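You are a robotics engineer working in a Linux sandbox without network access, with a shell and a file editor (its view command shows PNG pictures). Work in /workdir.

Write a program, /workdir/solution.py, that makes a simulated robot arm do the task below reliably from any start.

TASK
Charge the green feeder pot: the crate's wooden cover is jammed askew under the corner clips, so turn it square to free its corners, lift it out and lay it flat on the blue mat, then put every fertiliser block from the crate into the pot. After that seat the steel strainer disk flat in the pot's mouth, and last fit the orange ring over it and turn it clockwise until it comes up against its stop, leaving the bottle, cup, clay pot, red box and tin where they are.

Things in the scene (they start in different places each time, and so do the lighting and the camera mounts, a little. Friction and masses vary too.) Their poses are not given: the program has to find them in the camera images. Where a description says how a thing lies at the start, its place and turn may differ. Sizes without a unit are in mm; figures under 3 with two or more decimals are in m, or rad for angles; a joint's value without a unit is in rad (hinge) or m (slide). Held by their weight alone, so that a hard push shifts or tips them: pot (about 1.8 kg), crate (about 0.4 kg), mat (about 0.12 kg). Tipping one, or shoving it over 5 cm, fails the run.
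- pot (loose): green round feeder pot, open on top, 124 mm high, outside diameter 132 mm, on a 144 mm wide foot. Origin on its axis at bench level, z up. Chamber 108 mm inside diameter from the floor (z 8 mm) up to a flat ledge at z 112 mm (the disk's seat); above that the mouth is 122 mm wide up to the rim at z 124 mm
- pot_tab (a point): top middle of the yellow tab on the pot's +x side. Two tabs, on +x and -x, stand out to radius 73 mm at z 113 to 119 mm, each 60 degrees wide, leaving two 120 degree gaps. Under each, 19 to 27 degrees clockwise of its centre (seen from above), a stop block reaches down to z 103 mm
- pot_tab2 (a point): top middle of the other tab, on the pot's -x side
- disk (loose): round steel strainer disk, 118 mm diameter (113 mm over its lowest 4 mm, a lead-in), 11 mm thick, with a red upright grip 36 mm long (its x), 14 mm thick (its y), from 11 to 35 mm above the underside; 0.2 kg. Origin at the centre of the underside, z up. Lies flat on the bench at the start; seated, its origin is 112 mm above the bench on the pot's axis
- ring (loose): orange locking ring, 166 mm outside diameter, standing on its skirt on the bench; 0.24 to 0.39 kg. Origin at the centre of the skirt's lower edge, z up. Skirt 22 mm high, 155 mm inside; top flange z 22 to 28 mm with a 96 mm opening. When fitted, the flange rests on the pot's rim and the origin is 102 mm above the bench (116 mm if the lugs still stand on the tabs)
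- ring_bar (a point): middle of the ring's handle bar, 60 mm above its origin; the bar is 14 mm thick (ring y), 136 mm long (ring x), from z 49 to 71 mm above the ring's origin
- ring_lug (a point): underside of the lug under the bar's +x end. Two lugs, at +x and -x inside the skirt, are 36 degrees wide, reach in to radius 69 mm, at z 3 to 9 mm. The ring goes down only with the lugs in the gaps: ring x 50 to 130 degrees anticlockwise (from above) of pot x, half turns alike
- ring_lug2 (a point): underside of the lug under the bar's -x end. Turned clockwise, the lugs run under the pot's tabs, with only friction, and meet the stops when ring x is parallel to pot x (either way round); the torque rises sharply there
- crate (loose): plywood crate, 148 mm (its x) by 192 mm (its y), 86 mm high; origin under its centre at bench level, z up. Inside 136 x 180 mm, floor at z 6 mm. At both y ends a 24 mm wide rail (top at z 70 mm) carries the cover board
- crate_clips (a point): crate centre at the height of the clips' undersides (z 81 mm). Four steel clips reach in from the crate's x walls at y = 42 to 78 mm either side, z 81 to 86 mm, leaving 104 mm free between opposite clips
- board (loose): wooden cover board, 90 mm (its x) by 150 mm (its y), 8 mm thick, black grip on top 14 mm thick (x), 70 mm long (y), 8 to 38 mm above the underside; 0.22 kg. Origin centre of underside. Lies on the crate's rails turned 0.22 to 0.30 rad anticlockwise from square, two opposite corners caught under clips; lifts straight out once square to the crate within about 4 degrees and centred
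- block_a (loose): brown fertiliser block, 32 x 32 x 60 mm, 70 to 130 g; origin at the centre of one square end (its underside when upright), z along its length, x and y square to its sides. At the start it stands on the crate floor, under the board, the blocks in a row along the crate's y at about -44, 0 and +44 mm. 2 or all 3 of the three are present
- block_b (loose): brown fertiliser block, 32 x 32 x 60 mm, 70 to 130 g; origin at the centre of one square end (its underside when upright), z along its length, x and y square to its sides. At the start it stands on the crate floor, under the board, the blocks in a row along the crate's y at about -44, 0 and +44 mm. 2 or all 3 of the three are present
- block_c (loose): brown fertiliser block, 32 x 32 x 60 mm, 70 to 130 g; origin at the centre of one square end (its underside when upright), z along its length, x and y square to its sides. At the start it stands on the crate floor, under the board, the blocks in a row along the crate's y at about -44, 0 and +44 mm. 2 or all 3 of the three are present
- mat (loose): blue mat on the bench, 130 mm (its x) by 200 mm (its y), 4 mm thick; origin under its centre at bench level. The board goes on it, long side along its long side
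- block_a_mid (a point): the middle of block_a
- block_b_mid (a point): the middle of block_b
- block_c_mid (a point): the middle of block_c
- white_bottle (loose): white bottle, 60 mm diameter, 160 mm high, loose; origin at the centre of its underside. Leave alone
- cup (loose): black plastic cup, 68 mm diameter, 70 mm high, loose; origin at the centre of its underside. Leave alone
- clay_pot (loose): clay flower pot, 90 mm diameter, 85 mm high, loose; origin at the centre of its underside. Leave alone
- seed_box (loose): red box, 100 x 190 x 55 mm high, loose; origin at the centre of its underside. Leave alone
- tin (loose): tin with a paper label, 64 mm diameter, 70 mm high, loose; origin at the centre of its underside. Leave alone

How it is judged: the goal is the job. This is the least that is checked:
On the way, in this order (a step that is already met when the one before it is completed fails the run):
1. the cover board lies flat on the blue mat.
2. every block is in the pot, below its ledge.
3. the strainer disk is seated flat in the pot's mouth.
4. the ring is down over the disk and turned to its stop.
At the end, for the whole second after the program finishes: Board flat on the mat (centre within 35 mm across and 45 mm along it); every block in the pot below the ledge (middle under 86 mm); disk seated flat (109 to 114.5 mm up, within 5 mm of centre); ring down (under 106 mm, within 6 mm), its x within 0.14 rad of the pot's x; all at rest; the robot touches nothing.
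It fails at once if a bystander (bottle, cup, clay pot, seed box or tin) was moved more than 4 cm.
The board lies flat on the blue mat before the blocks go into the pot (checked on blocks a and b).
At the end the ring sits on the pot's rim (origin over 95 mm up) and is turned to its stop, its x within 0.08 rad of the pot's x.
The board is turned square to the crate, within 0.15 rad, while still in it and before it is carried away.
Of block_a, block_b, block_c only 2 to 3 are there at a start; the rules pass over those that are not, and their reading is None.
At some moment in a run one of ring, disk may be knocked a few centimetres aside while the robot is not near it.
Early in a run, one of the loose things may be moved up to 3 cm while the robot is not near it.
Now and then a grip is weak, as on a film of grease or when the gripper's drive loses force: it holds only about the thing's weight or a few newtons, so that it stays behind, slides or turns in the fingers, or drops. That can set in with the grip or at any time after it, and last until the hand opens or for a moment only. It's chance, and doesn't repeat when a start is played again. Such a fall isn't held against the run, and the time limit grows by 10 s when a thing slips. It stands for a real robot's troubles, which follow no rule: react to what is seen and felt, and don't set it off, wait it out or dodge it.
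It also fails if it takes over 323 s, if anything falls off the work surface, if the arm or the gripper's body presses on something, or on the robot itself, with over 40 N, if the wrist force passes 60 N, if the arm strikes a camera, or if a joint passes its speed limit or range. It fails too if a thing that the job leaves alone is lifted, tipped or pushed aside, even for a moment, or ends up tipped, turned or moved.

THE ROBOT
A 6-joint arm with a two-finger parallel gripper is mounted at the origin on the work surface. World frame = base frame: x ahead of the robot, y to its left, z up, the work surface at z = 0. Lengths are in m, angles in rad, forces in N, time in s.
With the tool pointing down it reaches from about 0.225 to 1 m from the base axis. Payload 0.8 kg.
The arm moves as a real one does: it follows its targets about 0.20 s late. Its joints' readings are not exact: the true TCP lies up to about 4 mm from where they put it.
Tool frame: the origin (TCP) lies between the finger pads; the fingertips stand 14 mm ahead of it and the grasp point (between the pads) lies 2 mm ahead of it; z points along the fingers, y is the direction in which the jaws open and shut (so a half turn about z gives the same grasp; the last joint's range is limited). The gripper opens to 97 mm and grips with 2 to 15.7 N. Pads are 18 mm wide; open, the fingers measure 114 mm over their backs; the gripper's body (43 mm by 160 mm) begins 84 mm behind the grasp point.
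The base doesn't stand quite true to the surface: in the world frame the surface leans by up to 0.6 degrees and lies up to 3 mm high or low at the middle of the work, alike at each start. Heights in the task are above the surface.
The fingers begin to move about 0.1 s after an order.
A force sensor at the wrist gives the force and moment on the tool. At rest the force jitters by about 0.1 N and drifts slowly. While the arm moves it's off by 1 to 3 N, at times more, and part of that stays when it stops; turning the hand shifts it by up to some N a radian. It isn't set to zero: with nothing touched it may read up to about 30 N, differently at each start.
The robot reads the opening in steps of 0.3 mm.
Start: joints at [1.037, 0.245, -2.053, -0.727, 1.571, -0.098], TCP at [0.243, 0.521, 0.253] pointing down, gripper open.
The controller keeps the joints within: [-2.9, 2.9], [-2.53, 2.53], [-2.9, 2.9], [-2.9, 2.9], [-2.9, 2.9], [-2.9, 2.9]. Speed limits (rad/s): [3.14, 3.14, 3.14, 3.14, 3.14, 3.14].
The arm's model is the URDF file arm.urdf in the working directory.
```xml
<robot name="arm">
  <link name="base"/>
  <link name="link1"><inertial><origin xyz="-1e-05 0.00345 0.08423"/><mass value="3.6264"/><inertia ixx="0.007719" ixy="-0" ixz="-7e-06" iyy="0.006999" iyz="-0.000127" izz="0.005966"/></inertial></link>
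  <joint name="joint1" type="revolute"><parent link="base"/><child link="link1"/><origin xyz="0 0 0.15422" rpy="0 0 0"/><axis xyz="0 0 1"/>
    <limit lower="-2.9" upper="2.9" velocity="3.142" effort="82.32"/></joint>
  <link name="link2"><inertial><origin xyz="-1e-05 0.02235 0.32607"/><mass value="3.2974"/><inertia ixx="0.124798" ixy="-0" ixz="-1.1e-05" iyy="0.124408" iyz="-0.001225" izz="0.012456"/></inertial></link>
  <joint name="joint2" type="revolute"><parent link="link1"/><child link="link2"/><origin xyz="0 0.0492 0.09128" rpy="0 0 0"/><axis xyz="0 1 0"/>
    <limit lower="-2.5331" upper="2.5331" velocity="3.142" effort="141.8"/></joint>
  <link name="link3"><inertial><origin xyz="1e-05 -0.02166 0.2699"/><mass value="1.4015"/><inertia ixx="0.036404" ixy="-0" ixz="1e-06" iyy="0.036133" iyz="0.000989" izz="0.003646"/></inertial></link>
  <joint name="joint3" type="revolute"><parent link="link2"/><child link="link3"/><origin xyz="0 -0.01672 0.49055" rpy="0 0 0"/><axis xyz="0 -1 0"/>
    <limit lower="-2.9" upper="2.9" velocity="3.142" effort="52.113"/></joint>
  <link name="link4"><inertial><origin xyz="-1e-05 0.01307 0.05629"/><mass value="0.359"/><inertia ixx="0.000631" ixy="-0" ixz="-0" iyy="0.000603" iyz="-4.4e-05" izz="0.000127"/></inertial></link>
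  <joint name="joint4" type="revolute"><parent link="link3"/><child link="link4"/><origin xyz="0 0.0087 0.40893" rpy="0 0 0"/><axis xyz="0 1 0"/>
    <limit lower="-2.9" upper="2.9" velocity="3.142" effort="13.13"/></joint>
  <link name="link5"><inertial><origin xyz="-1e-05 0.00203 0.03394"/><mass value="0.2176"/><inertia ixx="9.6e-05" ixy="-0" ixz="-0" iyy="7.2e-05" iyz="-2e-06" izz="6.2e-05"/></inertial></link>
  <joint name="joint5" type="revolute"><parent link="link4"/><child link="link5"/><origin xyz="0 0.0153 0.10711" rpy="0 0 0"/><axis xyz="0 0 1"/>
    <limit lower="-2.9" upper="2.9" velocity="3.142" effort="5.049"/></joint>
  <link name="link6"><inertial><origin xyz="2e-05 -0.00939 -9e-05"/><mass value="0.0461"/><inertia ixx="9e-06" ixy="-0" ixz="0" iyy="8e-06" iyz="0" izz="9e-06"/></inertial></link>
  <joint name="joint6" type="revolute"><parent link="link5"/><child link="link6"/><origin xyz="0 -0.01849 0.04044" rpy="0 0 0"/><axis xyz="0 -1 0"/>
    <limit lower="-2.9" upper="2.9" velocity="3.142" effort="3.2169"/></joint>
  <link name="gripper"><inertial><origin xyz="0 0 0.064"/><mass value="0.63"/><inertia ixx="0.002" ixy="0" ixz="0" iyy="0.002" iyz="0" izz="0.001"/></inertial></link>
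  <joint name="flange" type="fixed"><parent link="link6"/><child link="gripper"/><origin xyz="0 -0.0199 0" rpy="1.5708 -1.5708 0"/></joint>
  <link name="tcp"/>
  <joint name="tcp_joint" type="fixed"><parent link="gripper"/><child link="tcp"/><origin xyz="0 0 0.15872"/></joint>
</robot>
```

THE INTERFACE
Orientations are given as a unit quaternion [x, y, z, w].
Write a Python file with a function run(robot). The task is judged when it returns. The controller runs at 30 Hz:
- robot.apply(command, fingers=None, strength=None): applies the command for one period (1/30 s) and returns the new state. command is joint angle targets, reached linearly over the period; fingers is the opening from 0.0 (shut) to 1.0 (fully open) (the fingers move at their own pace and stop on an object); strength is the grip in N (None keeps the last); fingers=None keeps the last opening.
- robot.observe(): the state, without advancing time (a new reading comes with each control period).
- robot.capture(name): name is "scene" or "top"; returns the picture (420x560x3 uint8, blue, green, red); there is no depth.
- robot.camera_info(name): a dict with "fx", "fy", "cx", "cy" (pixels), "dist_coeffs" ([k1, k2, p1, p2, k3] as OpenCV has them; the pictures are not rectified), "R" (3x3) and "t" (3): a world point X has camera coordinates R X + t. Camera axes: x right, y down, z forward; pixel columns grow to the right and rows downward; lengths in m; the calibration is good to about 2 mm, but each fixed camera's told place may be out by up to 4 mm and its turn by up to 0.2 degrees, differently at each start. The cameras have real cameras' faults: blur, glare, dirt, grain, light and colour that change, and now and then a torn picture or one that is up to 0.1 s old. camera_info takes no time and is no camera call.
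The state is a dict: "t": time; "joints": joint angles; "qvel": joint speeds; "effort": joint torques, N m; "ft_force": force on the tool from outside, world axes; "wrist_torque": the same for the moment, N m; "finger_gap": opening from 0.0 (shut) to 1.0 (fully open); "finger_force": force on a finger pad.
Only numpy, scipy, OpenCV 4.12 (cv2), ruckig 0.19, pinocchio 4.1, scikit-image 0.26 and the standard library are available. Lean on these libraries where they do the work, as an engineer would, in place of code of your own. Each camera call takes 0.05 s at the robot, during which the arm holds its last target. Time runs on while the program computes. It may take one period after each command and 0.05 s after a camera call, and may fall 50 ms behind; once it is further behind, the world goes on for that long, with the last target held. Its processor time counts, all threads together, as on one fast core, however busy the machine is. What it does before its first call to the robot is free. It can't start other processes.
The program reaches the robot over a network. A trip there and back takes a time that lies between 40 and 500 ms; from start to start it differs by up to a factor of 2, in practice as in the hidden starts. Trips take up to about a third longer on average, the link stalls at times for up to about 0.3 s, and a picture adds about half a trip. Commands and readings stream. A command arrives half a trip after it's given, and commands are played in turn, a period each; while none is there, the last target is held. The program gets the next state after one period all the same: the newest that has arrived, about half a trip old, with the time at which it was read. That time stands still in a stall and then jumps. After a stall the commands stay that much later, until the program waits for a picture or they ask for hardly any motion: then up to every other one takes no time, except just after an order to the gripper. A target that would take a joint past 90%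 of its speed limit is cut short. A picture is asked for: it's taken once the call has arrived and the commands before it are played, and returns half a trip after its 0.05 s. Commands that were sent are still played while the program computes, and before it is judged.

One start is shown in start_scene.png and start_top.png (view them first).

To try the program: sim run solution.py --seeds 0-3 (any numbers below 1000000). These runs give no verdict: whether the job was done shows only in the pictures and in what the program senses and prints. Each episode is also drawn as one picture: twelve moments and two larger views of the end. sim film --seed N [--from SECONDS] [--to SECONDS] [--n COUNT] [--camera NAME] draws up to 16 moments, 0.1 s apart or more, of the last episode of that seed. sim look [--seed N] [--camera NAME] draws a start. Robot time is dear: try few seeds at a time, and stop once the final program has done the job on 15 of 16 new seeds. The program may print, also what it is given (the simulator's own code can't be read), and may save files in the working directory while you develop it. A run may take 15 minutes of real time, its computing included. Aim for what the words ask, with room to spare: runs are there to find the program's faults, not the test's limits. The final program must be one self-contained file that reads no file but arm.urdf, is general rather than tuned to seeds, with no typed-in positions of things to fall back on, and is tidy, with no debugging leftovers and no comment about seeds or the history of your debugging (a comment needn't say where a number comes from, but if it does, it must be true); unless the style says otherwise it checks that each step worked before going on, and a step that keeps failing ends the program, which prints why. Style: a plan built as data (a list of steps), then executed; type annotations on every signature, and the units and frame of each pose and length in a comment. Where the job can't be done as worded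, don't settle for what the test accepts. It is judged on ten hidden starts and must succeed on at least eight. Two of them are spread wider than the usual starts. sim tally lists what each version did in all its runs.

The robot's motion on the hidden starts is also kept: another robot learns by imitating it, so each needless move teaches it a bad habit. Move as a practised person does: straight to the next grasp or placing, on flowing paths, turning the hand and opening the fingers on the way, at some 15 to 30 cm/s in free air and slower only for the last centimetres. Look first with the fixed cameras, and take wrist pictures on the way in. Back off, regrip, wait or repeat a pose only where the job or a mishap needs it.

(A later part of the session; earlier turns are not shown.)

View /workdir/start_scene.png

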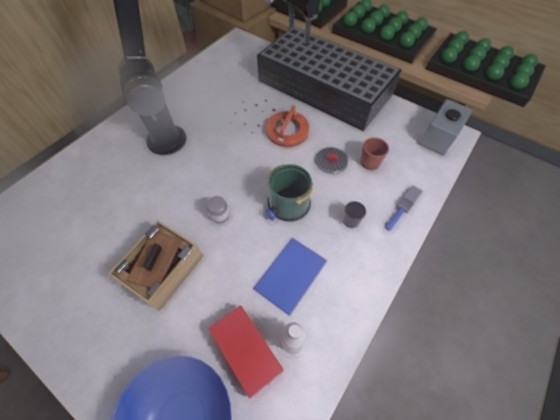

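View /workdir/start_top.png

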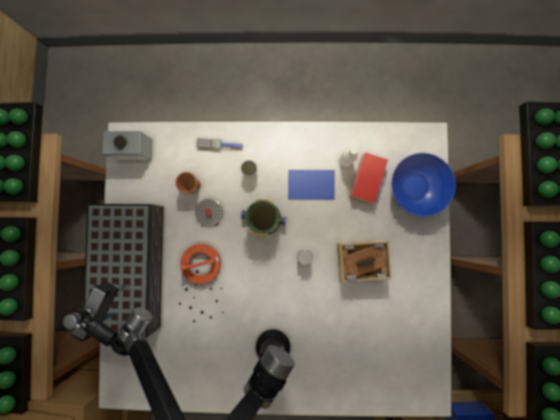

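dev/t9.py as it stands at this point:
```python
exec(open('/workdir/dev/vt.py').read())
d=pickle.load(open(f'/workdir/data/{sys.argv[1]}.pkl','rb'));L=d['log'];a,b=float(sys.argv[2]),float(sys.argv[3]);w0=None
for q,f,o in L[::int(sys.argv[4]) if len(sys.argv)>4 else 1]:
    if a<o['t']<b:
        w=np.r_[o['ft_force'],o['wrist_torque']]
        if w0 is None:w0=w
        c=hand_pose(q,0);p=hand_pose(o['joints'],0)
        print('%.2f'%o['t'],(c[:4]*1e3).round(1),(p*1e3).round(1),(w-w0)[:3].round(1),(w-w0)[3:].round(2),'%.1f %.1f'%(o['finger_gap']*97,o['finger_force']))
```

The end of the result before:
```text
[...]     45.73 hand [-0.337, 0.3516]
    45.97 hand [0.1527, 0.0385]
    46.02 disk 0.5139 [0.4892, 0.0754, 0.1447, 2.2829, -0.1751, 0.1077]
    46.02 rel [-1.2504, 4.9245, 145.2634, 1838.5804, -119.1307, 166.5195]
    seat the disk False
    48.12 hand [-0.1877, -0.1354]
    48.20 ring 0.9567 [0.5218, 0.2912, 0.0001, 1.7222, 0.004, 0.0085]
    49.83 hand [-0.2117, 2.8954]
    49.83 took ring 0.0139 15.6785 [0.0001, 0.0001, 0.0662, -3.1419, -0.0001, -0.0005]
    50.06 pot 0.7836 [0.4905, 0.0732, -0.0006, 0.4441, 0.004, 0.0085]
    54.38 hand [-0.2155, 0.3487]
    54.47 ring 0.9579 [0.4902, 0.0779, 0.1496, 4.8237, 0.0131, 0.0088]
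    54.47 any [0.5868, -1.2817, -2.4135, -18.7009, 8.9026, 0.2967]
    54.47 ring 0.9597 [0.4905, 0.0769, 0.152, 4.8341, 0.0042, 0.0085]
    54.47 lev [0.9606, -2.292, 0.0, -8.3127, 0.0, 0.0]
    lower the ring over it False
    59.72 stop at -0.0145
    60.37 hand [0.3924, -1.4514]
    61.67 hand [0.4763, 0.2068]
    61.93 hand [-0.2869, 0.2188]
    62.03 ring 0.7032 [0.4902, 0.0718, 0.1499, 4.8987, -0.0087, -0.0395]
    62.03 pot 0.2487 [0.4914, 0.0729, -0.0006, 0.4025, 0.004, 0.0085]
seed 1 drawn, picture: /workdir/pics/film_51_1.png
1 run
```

View /workdir/pics/film_51_1.png

```bash
cd /workdir; wc -l dev/p[0-5]*.py; python dev/t9.py f1 43.2 46 2; python dev/t9.py f1 54.4 60.2 2
```

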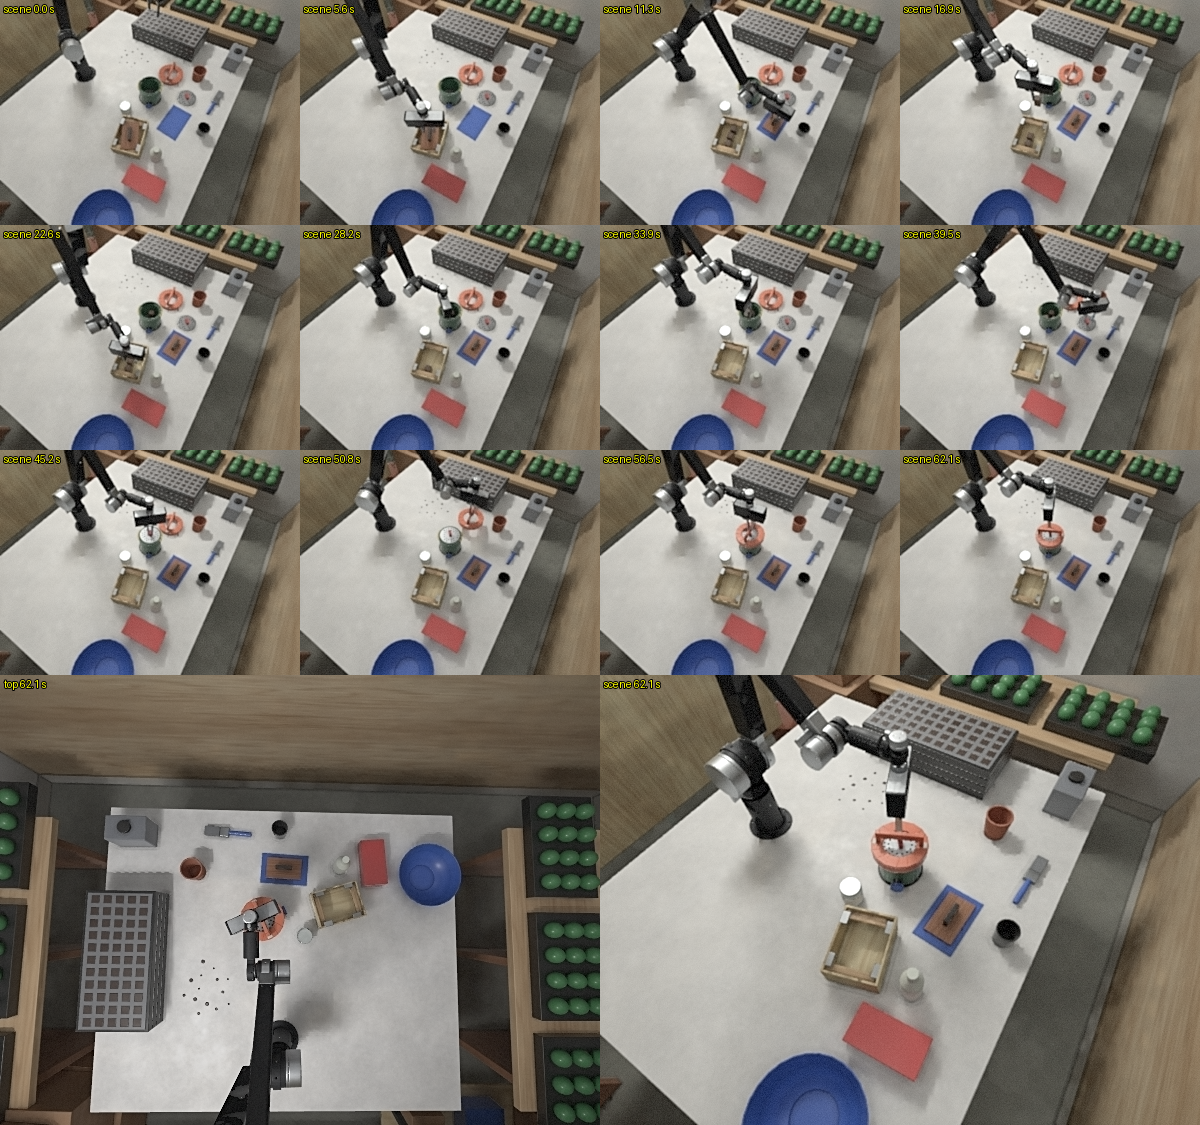

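```text
   81 dev/p0_head.py
  140 dev/p1_shapes.py
  332 dev/p2_vision.py
  162 dev/p3_kin.py
  122 dev/p4_job.py
  396 dev/p5_task.py
 1233 total
43.36 [ 490.5   78.   181.4 -842.5] [ 490.6   78.   181.5 -842.5    4.2    8.6] [0. 0. 0.] [0. 0. 0.] 13.9 15.6
43.42 [ 490.6   77.8  181.  -842.6] [ 490.6   78.   181.5 -842.5    4.2    8.6] [ 0.1 -0.2  0. ] [-0.    0.01 -0.  ] 13.9 15.6
43.49 [ 490.7   77.4  179.9 -842.9] [ 490.6   78.   181.5 -842.5    4.2    8.7] [ 0.1 -0.1  0.2] [ 0.   -0.   -0.01] 13.9 15.6
43.56 [ 490.9   76.7  178.  -843.4] [ 490.6   78.   181.4 -842.5    4.2    8.7] [ 0.1 -0.1  0.1] [-0.    0.01 -0.01] 13.9 15.6
43.62 [ 491.2   75.6  175.4 -844.1] [ 490.6   78.   181.4 -842.5    4.2    8.7] [ 0.1 -0.1  0.1] [0.   0.01 0.01] 13.9 15.6
43.69 [ 491.5   74.5  172.4 -844.9] [ 490.6   77.9  181.2 -842.5    4.2    8.5] [ 0.1 -0.4  0. ] [-0.    0.02 -0.  ] 13.9 15.6
43.76 [ 491.9   73.3  169.4 -845.7] [ 490.8   77.7  180.7 -842.7    4.2    8.2] [-0.  -0.3  0.3] [-0.01  0.02  0.01] 13.9 15.6
43.82 [ 492.2   72.2  166.5 -846.4] [ 490.9   77.3  179.7 -842.9    4.2    7.9] [ 0.7 -0.3  0.4] [ 0.    0.01 -0.  ] 13.9 15.6
43.89 [ 492.5   71.2  163.7 -847.1] [ 491.1   76.5  177.6 -843.4    4.2    7.9] [ 0.2 -0.8  0.6] [ 0. -0.  0.] 13.9 15.6
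43.95 [ 492.7   70.4  161.3 -847.6] [ 491.3   75.7  175.5 -844.     4.2    8.2] [ 0.4 -0.4  0.4] [ 0.    0.01 -0.01] 13.9 15.6
44.03 [ 492.8   70.   159.5 -847.9] [ 491.6   74.4  172.  -844.9    4.2    8.7] [-0.1 -0.   0.2] [-0.01  0.01 -0.01] 13.9 15.6
44.09 [ 492.9   69.9  158.1 -848. ] [ 491.9   73.4  169.4 -845.6    4.2    9. ] [-0.1 -0.5  0.4] [-0.02  0.01  0.01] 13.9 15.6
44.16 [ 492.9   69.8  156.9 -848. ] [ 492.1   72.3  166.6 -846.4    4.2    9.3] [ 0.3 -0.5  0.2] [-0.    0.01 -0.  ] 13.9 15.6
44.22 [ 492.9   69.8  155.7 -848. ] [ 492.3   71.5  164.2 -847.     4.2    9.4] [ 0.1 -0.6  0.1] [ 0.    0.01 -0.  ] 13.9 15.6
44.29 [ 492.9   69.8  154.5 -848. ] [ 492.5   70.7  161.7 -847.6    4.1    9.6] [-0.2  0.2 -0.5] [ 0.    0.01 -0.  ] 13.9 15.6
44.36 [ 492.9   69.8  153.3 -848. ] [ 492.7   70.2  159.8 -847.9    3.9    9.5] [ 0.1 -0.3  0.2] [-0.03 -0.   -0.  ] 13.9 15.6
44.42 [ 492.9   69.8  152.1 -848. ] [ 492.8   70.   158.3 -848.     3.9    9.3] [-0.2 -0.2  0.3] [-0.01  0.02 -0.01] 13.9 15.6
44.49 [ 492.9   69.8  151.  -848. ] [ 492.9   69.9  157.1 -848.1    3.9    9. ] [ 0.2 -0.2  0.1] [-0.    0.   -0.01] 13.9 15.6
44.56 [ 492.9   69.8  149.8 -848. ] [ 492.9   69.8  155.9 -848.     3.9    8.7] [ 0.4 -0.5  0.2] [-0.01  0.    0.02] 13.9 15.6
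44.62 [ 492.9   69.8  148.5 -848. ] [ 492.9   69.8  154.7 -848.     3.9    8.6] [ 0.5 -0.4  0. ] [-0.01  0.    0.01] 13.9 15.6
44.69 [ 492.9   69.8  147.1 -848. ] [ 492.9   69.8  153.5 -848.     3.9    8.6] [ 0.  -0.3 -0.5] [-0.    0.01 -0.  ] 13.9 15.6
44.76 [ 492.9   69.8  145.6 -848. ] [ 492.9   69.8  152.3 -848.     3.9    8.6] [ 0.  -0.3 -0.3] [-0.01  0.01  0.01] 13.9 15.6
44.83 [ 492.9   69.8  144.1 -848. ] [ 492.9   69.8  151.1 -848.     3.9    8.6] [ 0.3 -0.4 -0. ] [-0.01  0.    0.  ] 13.9 15.6
44.89 [ 492.9   69.8  142.8 -848. ] [ 492.9   69.8  149.9 -848.     3.9    8.6] [ 0.4 -0.7  0.2] [-0.02  0.01  0.01] 13.9 15.6
44.97 [ 492.9   69.8  141.9 -848. ] [ 492.9   69.8  148.4 -848.     3.9    8.6] [ 0.2 -0.6 -0.2] [-0.01  0.01 -0.02] 13.9 15.6
45.02 [ 492.9   69.8  141.5 -848. ] [ 492.9   69.8  147.4 -848.     3.9    8.6] [ 0.4 -0.4  0.1] [-0.02  0.03 -0.01] 13.9 15.6
45.08 [ 492.9   69.8  141.4 -848. ] [ 492.9   69.8  145.9 -848.     3.9    8.7] [-0.4  0.  -0. ] [-0.01  0.02 -0.  ] 13.9 15.6
45.16 [ 492.9   69.8  141.4 -848. ] [ 492.9   69.8  144.3 -848.     3.9    8.9] [ 0.1 -0.4  0.7] [-0.02  0.01 -0.  ] 13.9 15.6
45.23 [ 492.9   69.8  141.4 -848. ] [ 492.8   69.8  143.1 -848.     3.9    9.2] [ 0.  -0.5  0.1] [-0.02  0.01 -0.01] 13.9 15.6
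45.30 [ 492.9   69.8  141.4 -848. ] [ 492.8   69.8  142.1 -848.     3.9    9.3] [ 0.4 -0.   0.2] [-0.01  0.02 -0.  ] 13.9 15.6
45.36 [ 492.9   69.8  141.4 -848. ] [ 492.8   69.8  141.8 -848.     3.9    9.2] [ 0.4 -0.   0.3] [-0.01  0.01 -0.  ] 13.9 15.6
45.41 [ 492.9   69.8  141.4 -848. ] [ 492.8   69.8  141.6 -848.     3.9    9.1] [0.5 0.  0.2] [-0.    0.01  0.01] 13.9 15.6
54.52 [ 490.2   78.7  218.1 1700.7] [ 490.2   78.8  218.1 1700.8    3.6    8.6] [0. 0. 0.] [0. 0. 0.] 13.9 15.7
54.58 [ 490.2   78.7  217.9 1700.8] [ 490.2   78.8  218.1 1700.8    3.6    8.6] [ 0.1 -0.2  0.2] [ 0.01 -0.    0.  ] 13.9 15.7
54.65 [ 490.2   78.6  217.1 1701.1] [ 490.2   78.8  218.1 1700.7    3.6    8.6] [-0.  -0.2  0.2] [ 0.02  0.01 -0.  ] 13.9 15.7
54.72 [ 490.2   78.3  215.5 1701.7] [ 490.2   78.8  218.1 1700.7    3.6    8.6] [ 0.1 -0.   0.2] [ 0.01 -0.01 -0.  ] 13.9 15.7
54.78 [ 490.2   77.9  213.  1702.6] [ 490.2   78.7  218.1 1700.7    3.6    8.6] [ 0.2 -0.3  0.2] [ 0.02 -0.01 -0.01] 13.9 15.7
54.85 [ 490.2   77.4  209.9 1703.7] [ 490.2   78.7  218.  1700.7    3.6    8.4] [0.1 0.  0.2] [ 0.02  0.   -0.  ] 13.9 15.7
54.92 [ 490.1   76.9  206.6 1704.9] [ 490.3   78.7  217.7 1700.9    3.6    8.1] [-0.1 -0.2  0.2] [ 0.01 -0.01 -0.  ] 13.9 15.7
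54.98 [ 490.1   76.4  203.3 1706.1] [ 490.3   78.5  216.9 1701.4    3.6    7.8] [0.2 0.2 0.1] [ 0.01 -0.01 -0.01] 13.9 15.7
55.06 [ 490.1   75.9  200.2 1707.2] [ 490.4   78.3  215.1 1702.1    3.6    7.6] [-0.1  0.3  0.4] [ 0.02 -0.01  0.  ] 13.9 15.7
55.12 [ 490.1   75.5  197.4 1708.1] [ 490.3   77.9  213.  1702.8    3.6    7.8] [ 0.1 -0.   0.6] [ 0.02 -0.02 -0.01] 13.9 15.7
55.18 [ 490.1   75.3  195.1 1708.7] [ 490.2   77.5  210.1 1703.8    3.6    8.2] [-0.3  0.1  0.1] [-0.01  0.01  0.  ] 13.9 15.7
55.26 [ 490.1   75.1  193.5 1709. ] [ 490.2   76.9  206.6 1704.9    3.6    8.6] [ 0.3  0.2 -0. ] [ 0.03 -0.01 -0.01] 13.9 15.7
55.32 [ 490.1   75.1  192.1 1709. ] [ 490.1   76.5  203.8 1705.8    3.6    8.9] [0.6 0.1 0.3] [ 0.01 -0.02 -0.02] 13.9 15.7
55.38 [ 490.1   75.1  191.  1709. ] [ 490.    76.   200.7 1706.8    3.6    9.2] [0.  0.  0.4] [ 0.02 -0.   -0.01] 13.9 15.7
55.46 [ 490.1   75.1  189.8 1709. ] [ 490.    75.6  197.7 1707.6    3.6    9.4] [0.2 0.1 0.1] [-0.    0.   -0.02] 13.9 15.7
55.52 [ 490.1   75.1  188.6 1709. ] [ 490.    75.4  195.8 1708.1    3.6    9.5] [ 0.3 -0.   0.1] [ 0.02 -0.01  0.  ] 13.9 15.7
55.58 [ 490.1   75.1  187.4 1709. ] [ 490.    75.2  194.  1708.5    3.6    9.3] [0.4 0.1 0.4] [ 0.01 -0.01 -0.02] 13.9 15.7
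55.65 [ 490.1   75.1  186.2 1709. ] [ 490.1   75.2  192.6 1708.7    3.6    9. ] [ 0.3 -0.   0.2] [ 0.01 -0.   -0.01] 13.9 15.7
55.72 [ 490.1   75.1  185.  1709. ] [ 490.1   75.1  191.3 1708.9    3.6    8.7] [ 0.2 -0.   0. ] [ 0.02  0.   -0.  ] 13.9 15.7
55.79 [ 490.1   75.1  183.8 1709. ] [ 490.2   75.1  190.  1709.     3.6    8.4] [ 0.3 -0.3  0.2] [ 0.01 -0.02  0.  ] 13.9 15.7
55.84 [ 490.1   75.1  182.5 1709. ] [ 490.2   75.1  189.1 1709.     3.6    8.4] [ 0.1 -0.1  0.2] [ 0.01 -0.01 -0.  ] 13.9 15.7
55.92 [ 490.1   75.1  181.1 1709. ] [ 490.2   75.1  187.8 1709.     3.6    8.4] [0.  0.4 0.1] [ 0.01 -0.01 -0.01] 13.9 15.7
55.98 [ 490.1   75.1  179.6 1709. ] [ 490.2   75.1  186.6 1709.1    3.3    8.4] [ 0.2 -0.1  0.3] [ 0.   -0.01 -0.01] 13.9 15.7
56.05 [ 490.1   75.1  178.  1709. ] [ 490.1   75.   185.3 1709.1    3.2    8.4] [0.3 0.  0.3] [ 0.01 -0.   -0.01] 13.9 15.7
56.12 [ 490.1   75.1  176.3 1709. ] [ 490.2   75.   183.9 1709.1    3.2    8.4] [0.4 0.2 0.2] [ 0.03 -0.01  0.  ] 13.9 15.7
56.19 [ 490.1   75.1  174.7 1709. ] [ 490.2   75.1  182.6 1709.1    3.2    8.4] [0.2 0.3 0.6] [ 0.02 -0.01 -0.01] 13.9 15.7
56.23 [ 490.1   75.1  173.  1709. ] [ 490.2   75.1  181.7 1709.1    3.2    8.4] [ 0.6 -0.2  0.6] [ 0.02 -0.01 -0.01] 13.9 15.7
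56.32 [ 490.1   75.1  171.4 1709. ] [ 490.1   75.1  179.9 1709.1    3.2    8.4] [0.3 0.2 0.1] [ 0.03 -0.01 -0.01] 13.9 15.7
56.39 [ 490.1   75.1  170.  1709. ] [ 490.1   75.   178.1 1709.1    3.2    8.5] [ 0.2 -0.1  0.1] [ 0.01 -0.02 -0.01] 13.9 15.7
56.43 [ 490.1   75.1  168.9 1709. ] [ 490.1   75.1  177.  1709.1    3.2    8.5] [ 0.4 -0.3  0.2] [ 0.01 -0.   -0.01] 13.9 15.7
56.52 [ 490.1   75.1  168.3 1709. ] [ 490.1   75.   175.  1709.1    3.2    8.6] [ 0.6 -0.4  0.1] [ 0.   -0.01 -0.02] 13.9 15.7
56.58 [ 490.1   75.1  168.1 1709. ] [ 490.1   75.1  173.4 1709.1    3.2    8.6] [ 0.4 -0.3 -0.1] [ 0.01 -0.01 -0.02] 13.9 15.7
56.65 [ 490.1   75.1  168.1 1709. ] [ 490.1   75.   171.8 1709.1    3.2    8.7] [ 0.3 -0.1  0. ] [ 0.01 -0.   -0.02] 13.9 15.7
56.72 [ 490.1   75.1  168.1 1709. ] [ 490.1   75.   170.4 1709.1    3.2    8.9] [0.4 0.2 0.1] [ 0.02 -0.01 -0.01] 13.9 15.7
56.78 [ 490.1   75.1  168.1 1709. ] [ 490.    75.   169.4 1709.1    3.2    9.1] [ 0.3 -0.1  0. ] [ 0.01 -0.01 -0.01] 13.9 15.7
56.86 [ 490.1   75.1  168.1 1709. ] [ 490.    75.   168.6 1709.1    3.2    9. ] [0.  0.2 0.4] [0.01 0.   0.01] 13.9 15.7
56.92 [ 490.1   75.1  168.1 1707.8] [ 490.1   75.1  168.4 1709.1    3.2    8.9] [ 0.  -0.1  0.5] [ 0.   -0.01 -0.01] 13.9 15.7
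56.98 [ 490.1   75.1  168.1 1699.6] [ 490.1   75.   168.3 1709.1    3.2    8.7] [-0.1 -0.   0.4] [0.02 0.   0.  ] 13.9 15.7
57.05 [ 490.2   75.1  168.1 1677.4] [ 490.1   75.   168.2 1709.1    3.2    8.5] [ 0.1 -0.2  0.2] [ 0.01 -0.01 -0.01] 13.9 15.7
57.12 [ 490.3   75.1  168.1 1638. ] [ 490.1   75.1  168.2 1709.1    3.2    8.4] [0.1 0.1 0.2] [ 0.01 -0.01 -0.01] 13.9 15.7
57.17 [ 490.4   75.2  168.1 1584.6] [ 490.1   75.   168.2 1709.1    3.2    8.4] [0.1 0.2 0.4] [ 0.01 -0.01 -0.  ] 13.9 15.7
57.25 [ 490.5   75.2  168.1 1524.3] [ 490.1   75.   168.2 1705.9    3.2    8.4] [-0.   0.2  0. ] [ 0.03 -0.01 -0.  ] 13.9 15.7
57.33 [ 490.7   75.2  168.1 1462.7] [ 490.1   75.   168.1 1689.9    3.2    8.5] [0.3 0.4 0. ] [ 0.01 -0.02 -0.01] 13.9 15.7
57.38 [ 490.8   75.3  168.1 1401.1] [ 490.1   75.   168.1 1667.8    3.2    8.5] [-0.  -0.5  1.1] [-0.02 -0.01  0.01] 13.9 15.7
57.45 [ 491.    75.3  168.1 1339.6] [ 490.1   75.   168.1 1631.4    3.1    8.6] [-0.4 -0.8  1.2] [-0.02  0.01 -0.  ] 13.9 15.7
57.52 [ 491.1   75.3  168.1 1278. ] [ 490.1   75.   168.  1584.8    3.1    8.7] [ 0.1 -0.5  1.3] [-0.06  0.04  0.01] 13.9 15.7
57.58 [ 491.2   75.3  168.1 1216.4] [ 490.1   75.   168.  1531.6    3.1    8.7] [-0.4 -1.3  1.5] [-0.06  0.07  0.01] 13.9 15.7
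57.65 [ 491.4   75.2  168.1 1154.8] [ 490.2   75.   168.  1474.6    3.1    8.7] [-0.4 -1.6  2.5] [-0.05  0.09  0.02] 13.9 15.7
57.72 [ 491.5   75.2  168.1 1093.2] [ 490.2   75.   168.  1415.4    3.2    8.7] [-0.1 -1.1  3.7] [0.   0.09 0.01] 13.9 15.7
57.77 [ 491.7   75.2  168.1 1031.7] [ 490.2   75.1  168.  1362.6    3.2    8.7] [-0.4 -1.4  3.7] [0.   0.1  0.03] 13.9 15.7
57.86 [491.8  75.1 168.1 970.1] [ 490.2   75.1  168.  1286.6    3.2    8.6] [-0.6 -1.7  4.9] [0.01 0.11 0.04] 13.9 15.7
57.92 [491.9  75.1 168.1 908.5] [ 490.2   75.1  168.  1233.1    3.2    8.6] [-1.3 -1.9  5. ] [0.   0.1  0.06] 13.9 15.7
57.98 [492.1  75.  168.1 846.9] [ 490.3   75.1  168.  1171.7    3.2    8.4] [-2.  -2.4  5.2] [0.   0.11 0.05] 13.9 15.7
58.05 [492.2  75.  168.1 785.4] [ 490.3   75.1  167.9 1110.4    3.2    8.3] [-2.  -2.8  6.3] [0.03 0.11 0.06] 13.9 15.7
58.12 [492.3  74.9 168.1 724.8] [ 490.4   75.1  167.9 1049.1    3.3    8.2] [-2.3 -3.5  7. ] [0.02 0.11 0.08] 13.9 15.7
58.18 [492.4  74.8 168.1 670.1] [490.4  75.1 167.9 987.7   3.3   8.1] [-3.3 -3.3  6.8] [0.03 0.11 0.06] 13.9 15.7
58.25 [492.5  74.8 168.1 627.2] [490.4  75.1 167.9 926.3   3.3   8. ] [-3.1 -3.1  7.2] [0.03 0.11 0.09] 13.9 15.7
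58.32 [492.6  74.7 168.1 598.5] [490.5  75.1 167.9 865.1   3.3   8. ] [-3.  -3.1  7.4] [0.04 0.11 0.1 ] 13.9 15.7
58.38 [492.6  74.7 168.1 581.7] [490.5  75.1 167.9 804.6   3.3   7.9] [-3.  -3.6  9.1] [0.04 0.1  0.08] 13.9 15.7
58.45 [492.6  74.7 168.1 570.6] [490.5  75.1 167.9 747.3   3.3   7.8] [-4.5 -4.2  9.5] [0.01 0.11 0.09] 13.9 15.7
58.52 [492.7  74.7 168.1 560.6] [490.5  74.9 167.9 696.3   3.3   7.8] [-4.1 -3.9  9.2] [0.07 0.11 0.09] 13.9 15.7
58.59 [492.7  74.7 168.1 550.6] [490.6  74.7 167.9 650.4   3.3   7.7] [-3.3 -3.9  9.7] [0.05 0.12 0.1 ] 13.9 15.7
58.65 [492.7  74.6 168.1 540.6] [490.6  74.6 167.9 623.8   3.3   7.7] [-4.6 -4.4 10.4] [0.06 0.1  0.09] 13.9 15.7
58.72 [492.7  74.6 168.1 530.6] [490.6  74.6 167.9 601.1   3.3   7.7] [-3.8 -4.4 10. ] [0.05 0.11 0.11] 13.9 15.7
58.78 [492.7  74.6 168.1 520.6] [490.7  74.5 167.9 583.9   3.3   7.7] [-4.8 -3.7  8.7] [0.05 0.17 0.09] 13.9 15.7
58.85 [492.7  74.6 168.1 510.6] [490.8  74.5 167.9 570.2   3.3   7.7] [-4.6 -4.   8.8] [0.05 0.14 0.08] 13.9 15.7
58.92 [492.7  74.6 168.1 500.6] [490.9  74.5 167.9 556.8   3.3   7.6] [-4.9 -3.7  8.6] [0.05 0.14 0.08] 13.9 15.7
58.98 [492.8  74.6 168.1 490.6] [490.9  74.5 167.9 547.2   3.3   7.6] [-5.3 -3.8  8.4] [0.06 0.13 0.09] 13.9 15.7
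59.06 [492.8  74.5 168.1 480.6] [490.9  74.4 167.9 535.4   3.3   7.6] [-5.2 -4.1  8.6] [0.04 0.13 0.07] 13.9 15.7
59.12 [492.8  74.5 168.1 470.6] [490.9  74.4 167.9 525.2   3.3   7.6] [-5.3 -4.1  9. ] [0.05 0.14 0.1 ] 13.9 15.7
59.17 [492.8  74.5 168.1 460.6] [490.9  74.4 167.9 517.6   3.3   7.6] [-5.  -3.9  8.8] [0.06 0.13 0.09] 13.9 15.7
59.25 [492.8  74.5 168.1 450.6] [491.   74.4 167.9 506.2   3.3   7.6] [-5.3 -3.7  8.9] [0.05 0.14 0.08] 13.9 15.7
59.32 [492.8  74.5 168.1 440.6] [491.   74.4 167.9 496.2   3.3   7.6] [-5.1 -4.1  8.6] [0.05 0.13 0.08] 13.9 15.7
59.38 [492.9  74.4 168.1 430.6] [491.   74.3 167.9 487.4   3.3   7.6] [-5.4 -3.8  9. ] [0.06 0.13 0.08] 13.9 15.7
59.43 [492.9  74.4 168.1 420.6] [491.   74.3 167.9 478.7   3.3   7.6] [-5.  -3.9  8.7] [0.06 0.14 0.1 ] 13.9 15.7
59.52 [492.9  74.4 168.1 410.6] [491.   74.3 167.9 466.2   3.3   7.6] [-5.2 -4.   8.8] [0.05 0.14 0.08] 13.9 15.7
59.58 [492.9  74.4 168.1 400.6] [491.   74.2 167.9 458.1   3.1   7.6] [-5.1 -4.4  8.5] [-0.07  0.08  0.17] 13.9 15.8
59.65 [492.9  74.4 168.1 390.6] [491.1  74.  167.9 447.6   2.8   7.5] [-5.2 -5.5  8.4] [-0.28  0.06  0.26] 14.2 15.9
59.72 [491.1  74.  167.9 447.6] [491.1  73.8 167.9 437.9   2.5   7.5] [-5.6 -6.4  8.5] [-0.45  0.05  0.33] 14.2 16.0
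59.78 [491.1  74.  167.9 447.6] [491.2  73.6 167.9 427.7   2.1   7.5] [-5.6 -6.1  8.3] [-0.39  0.04  0.33] 14.2 16.0
59.85 [491.1  74.  167.9 447.6] [491.2  73.6 167.9 417.3   2.1   7.5] [-5.7 -6.2  8.4] [-0.35  0.05  0.29] 14.2 15.9
```

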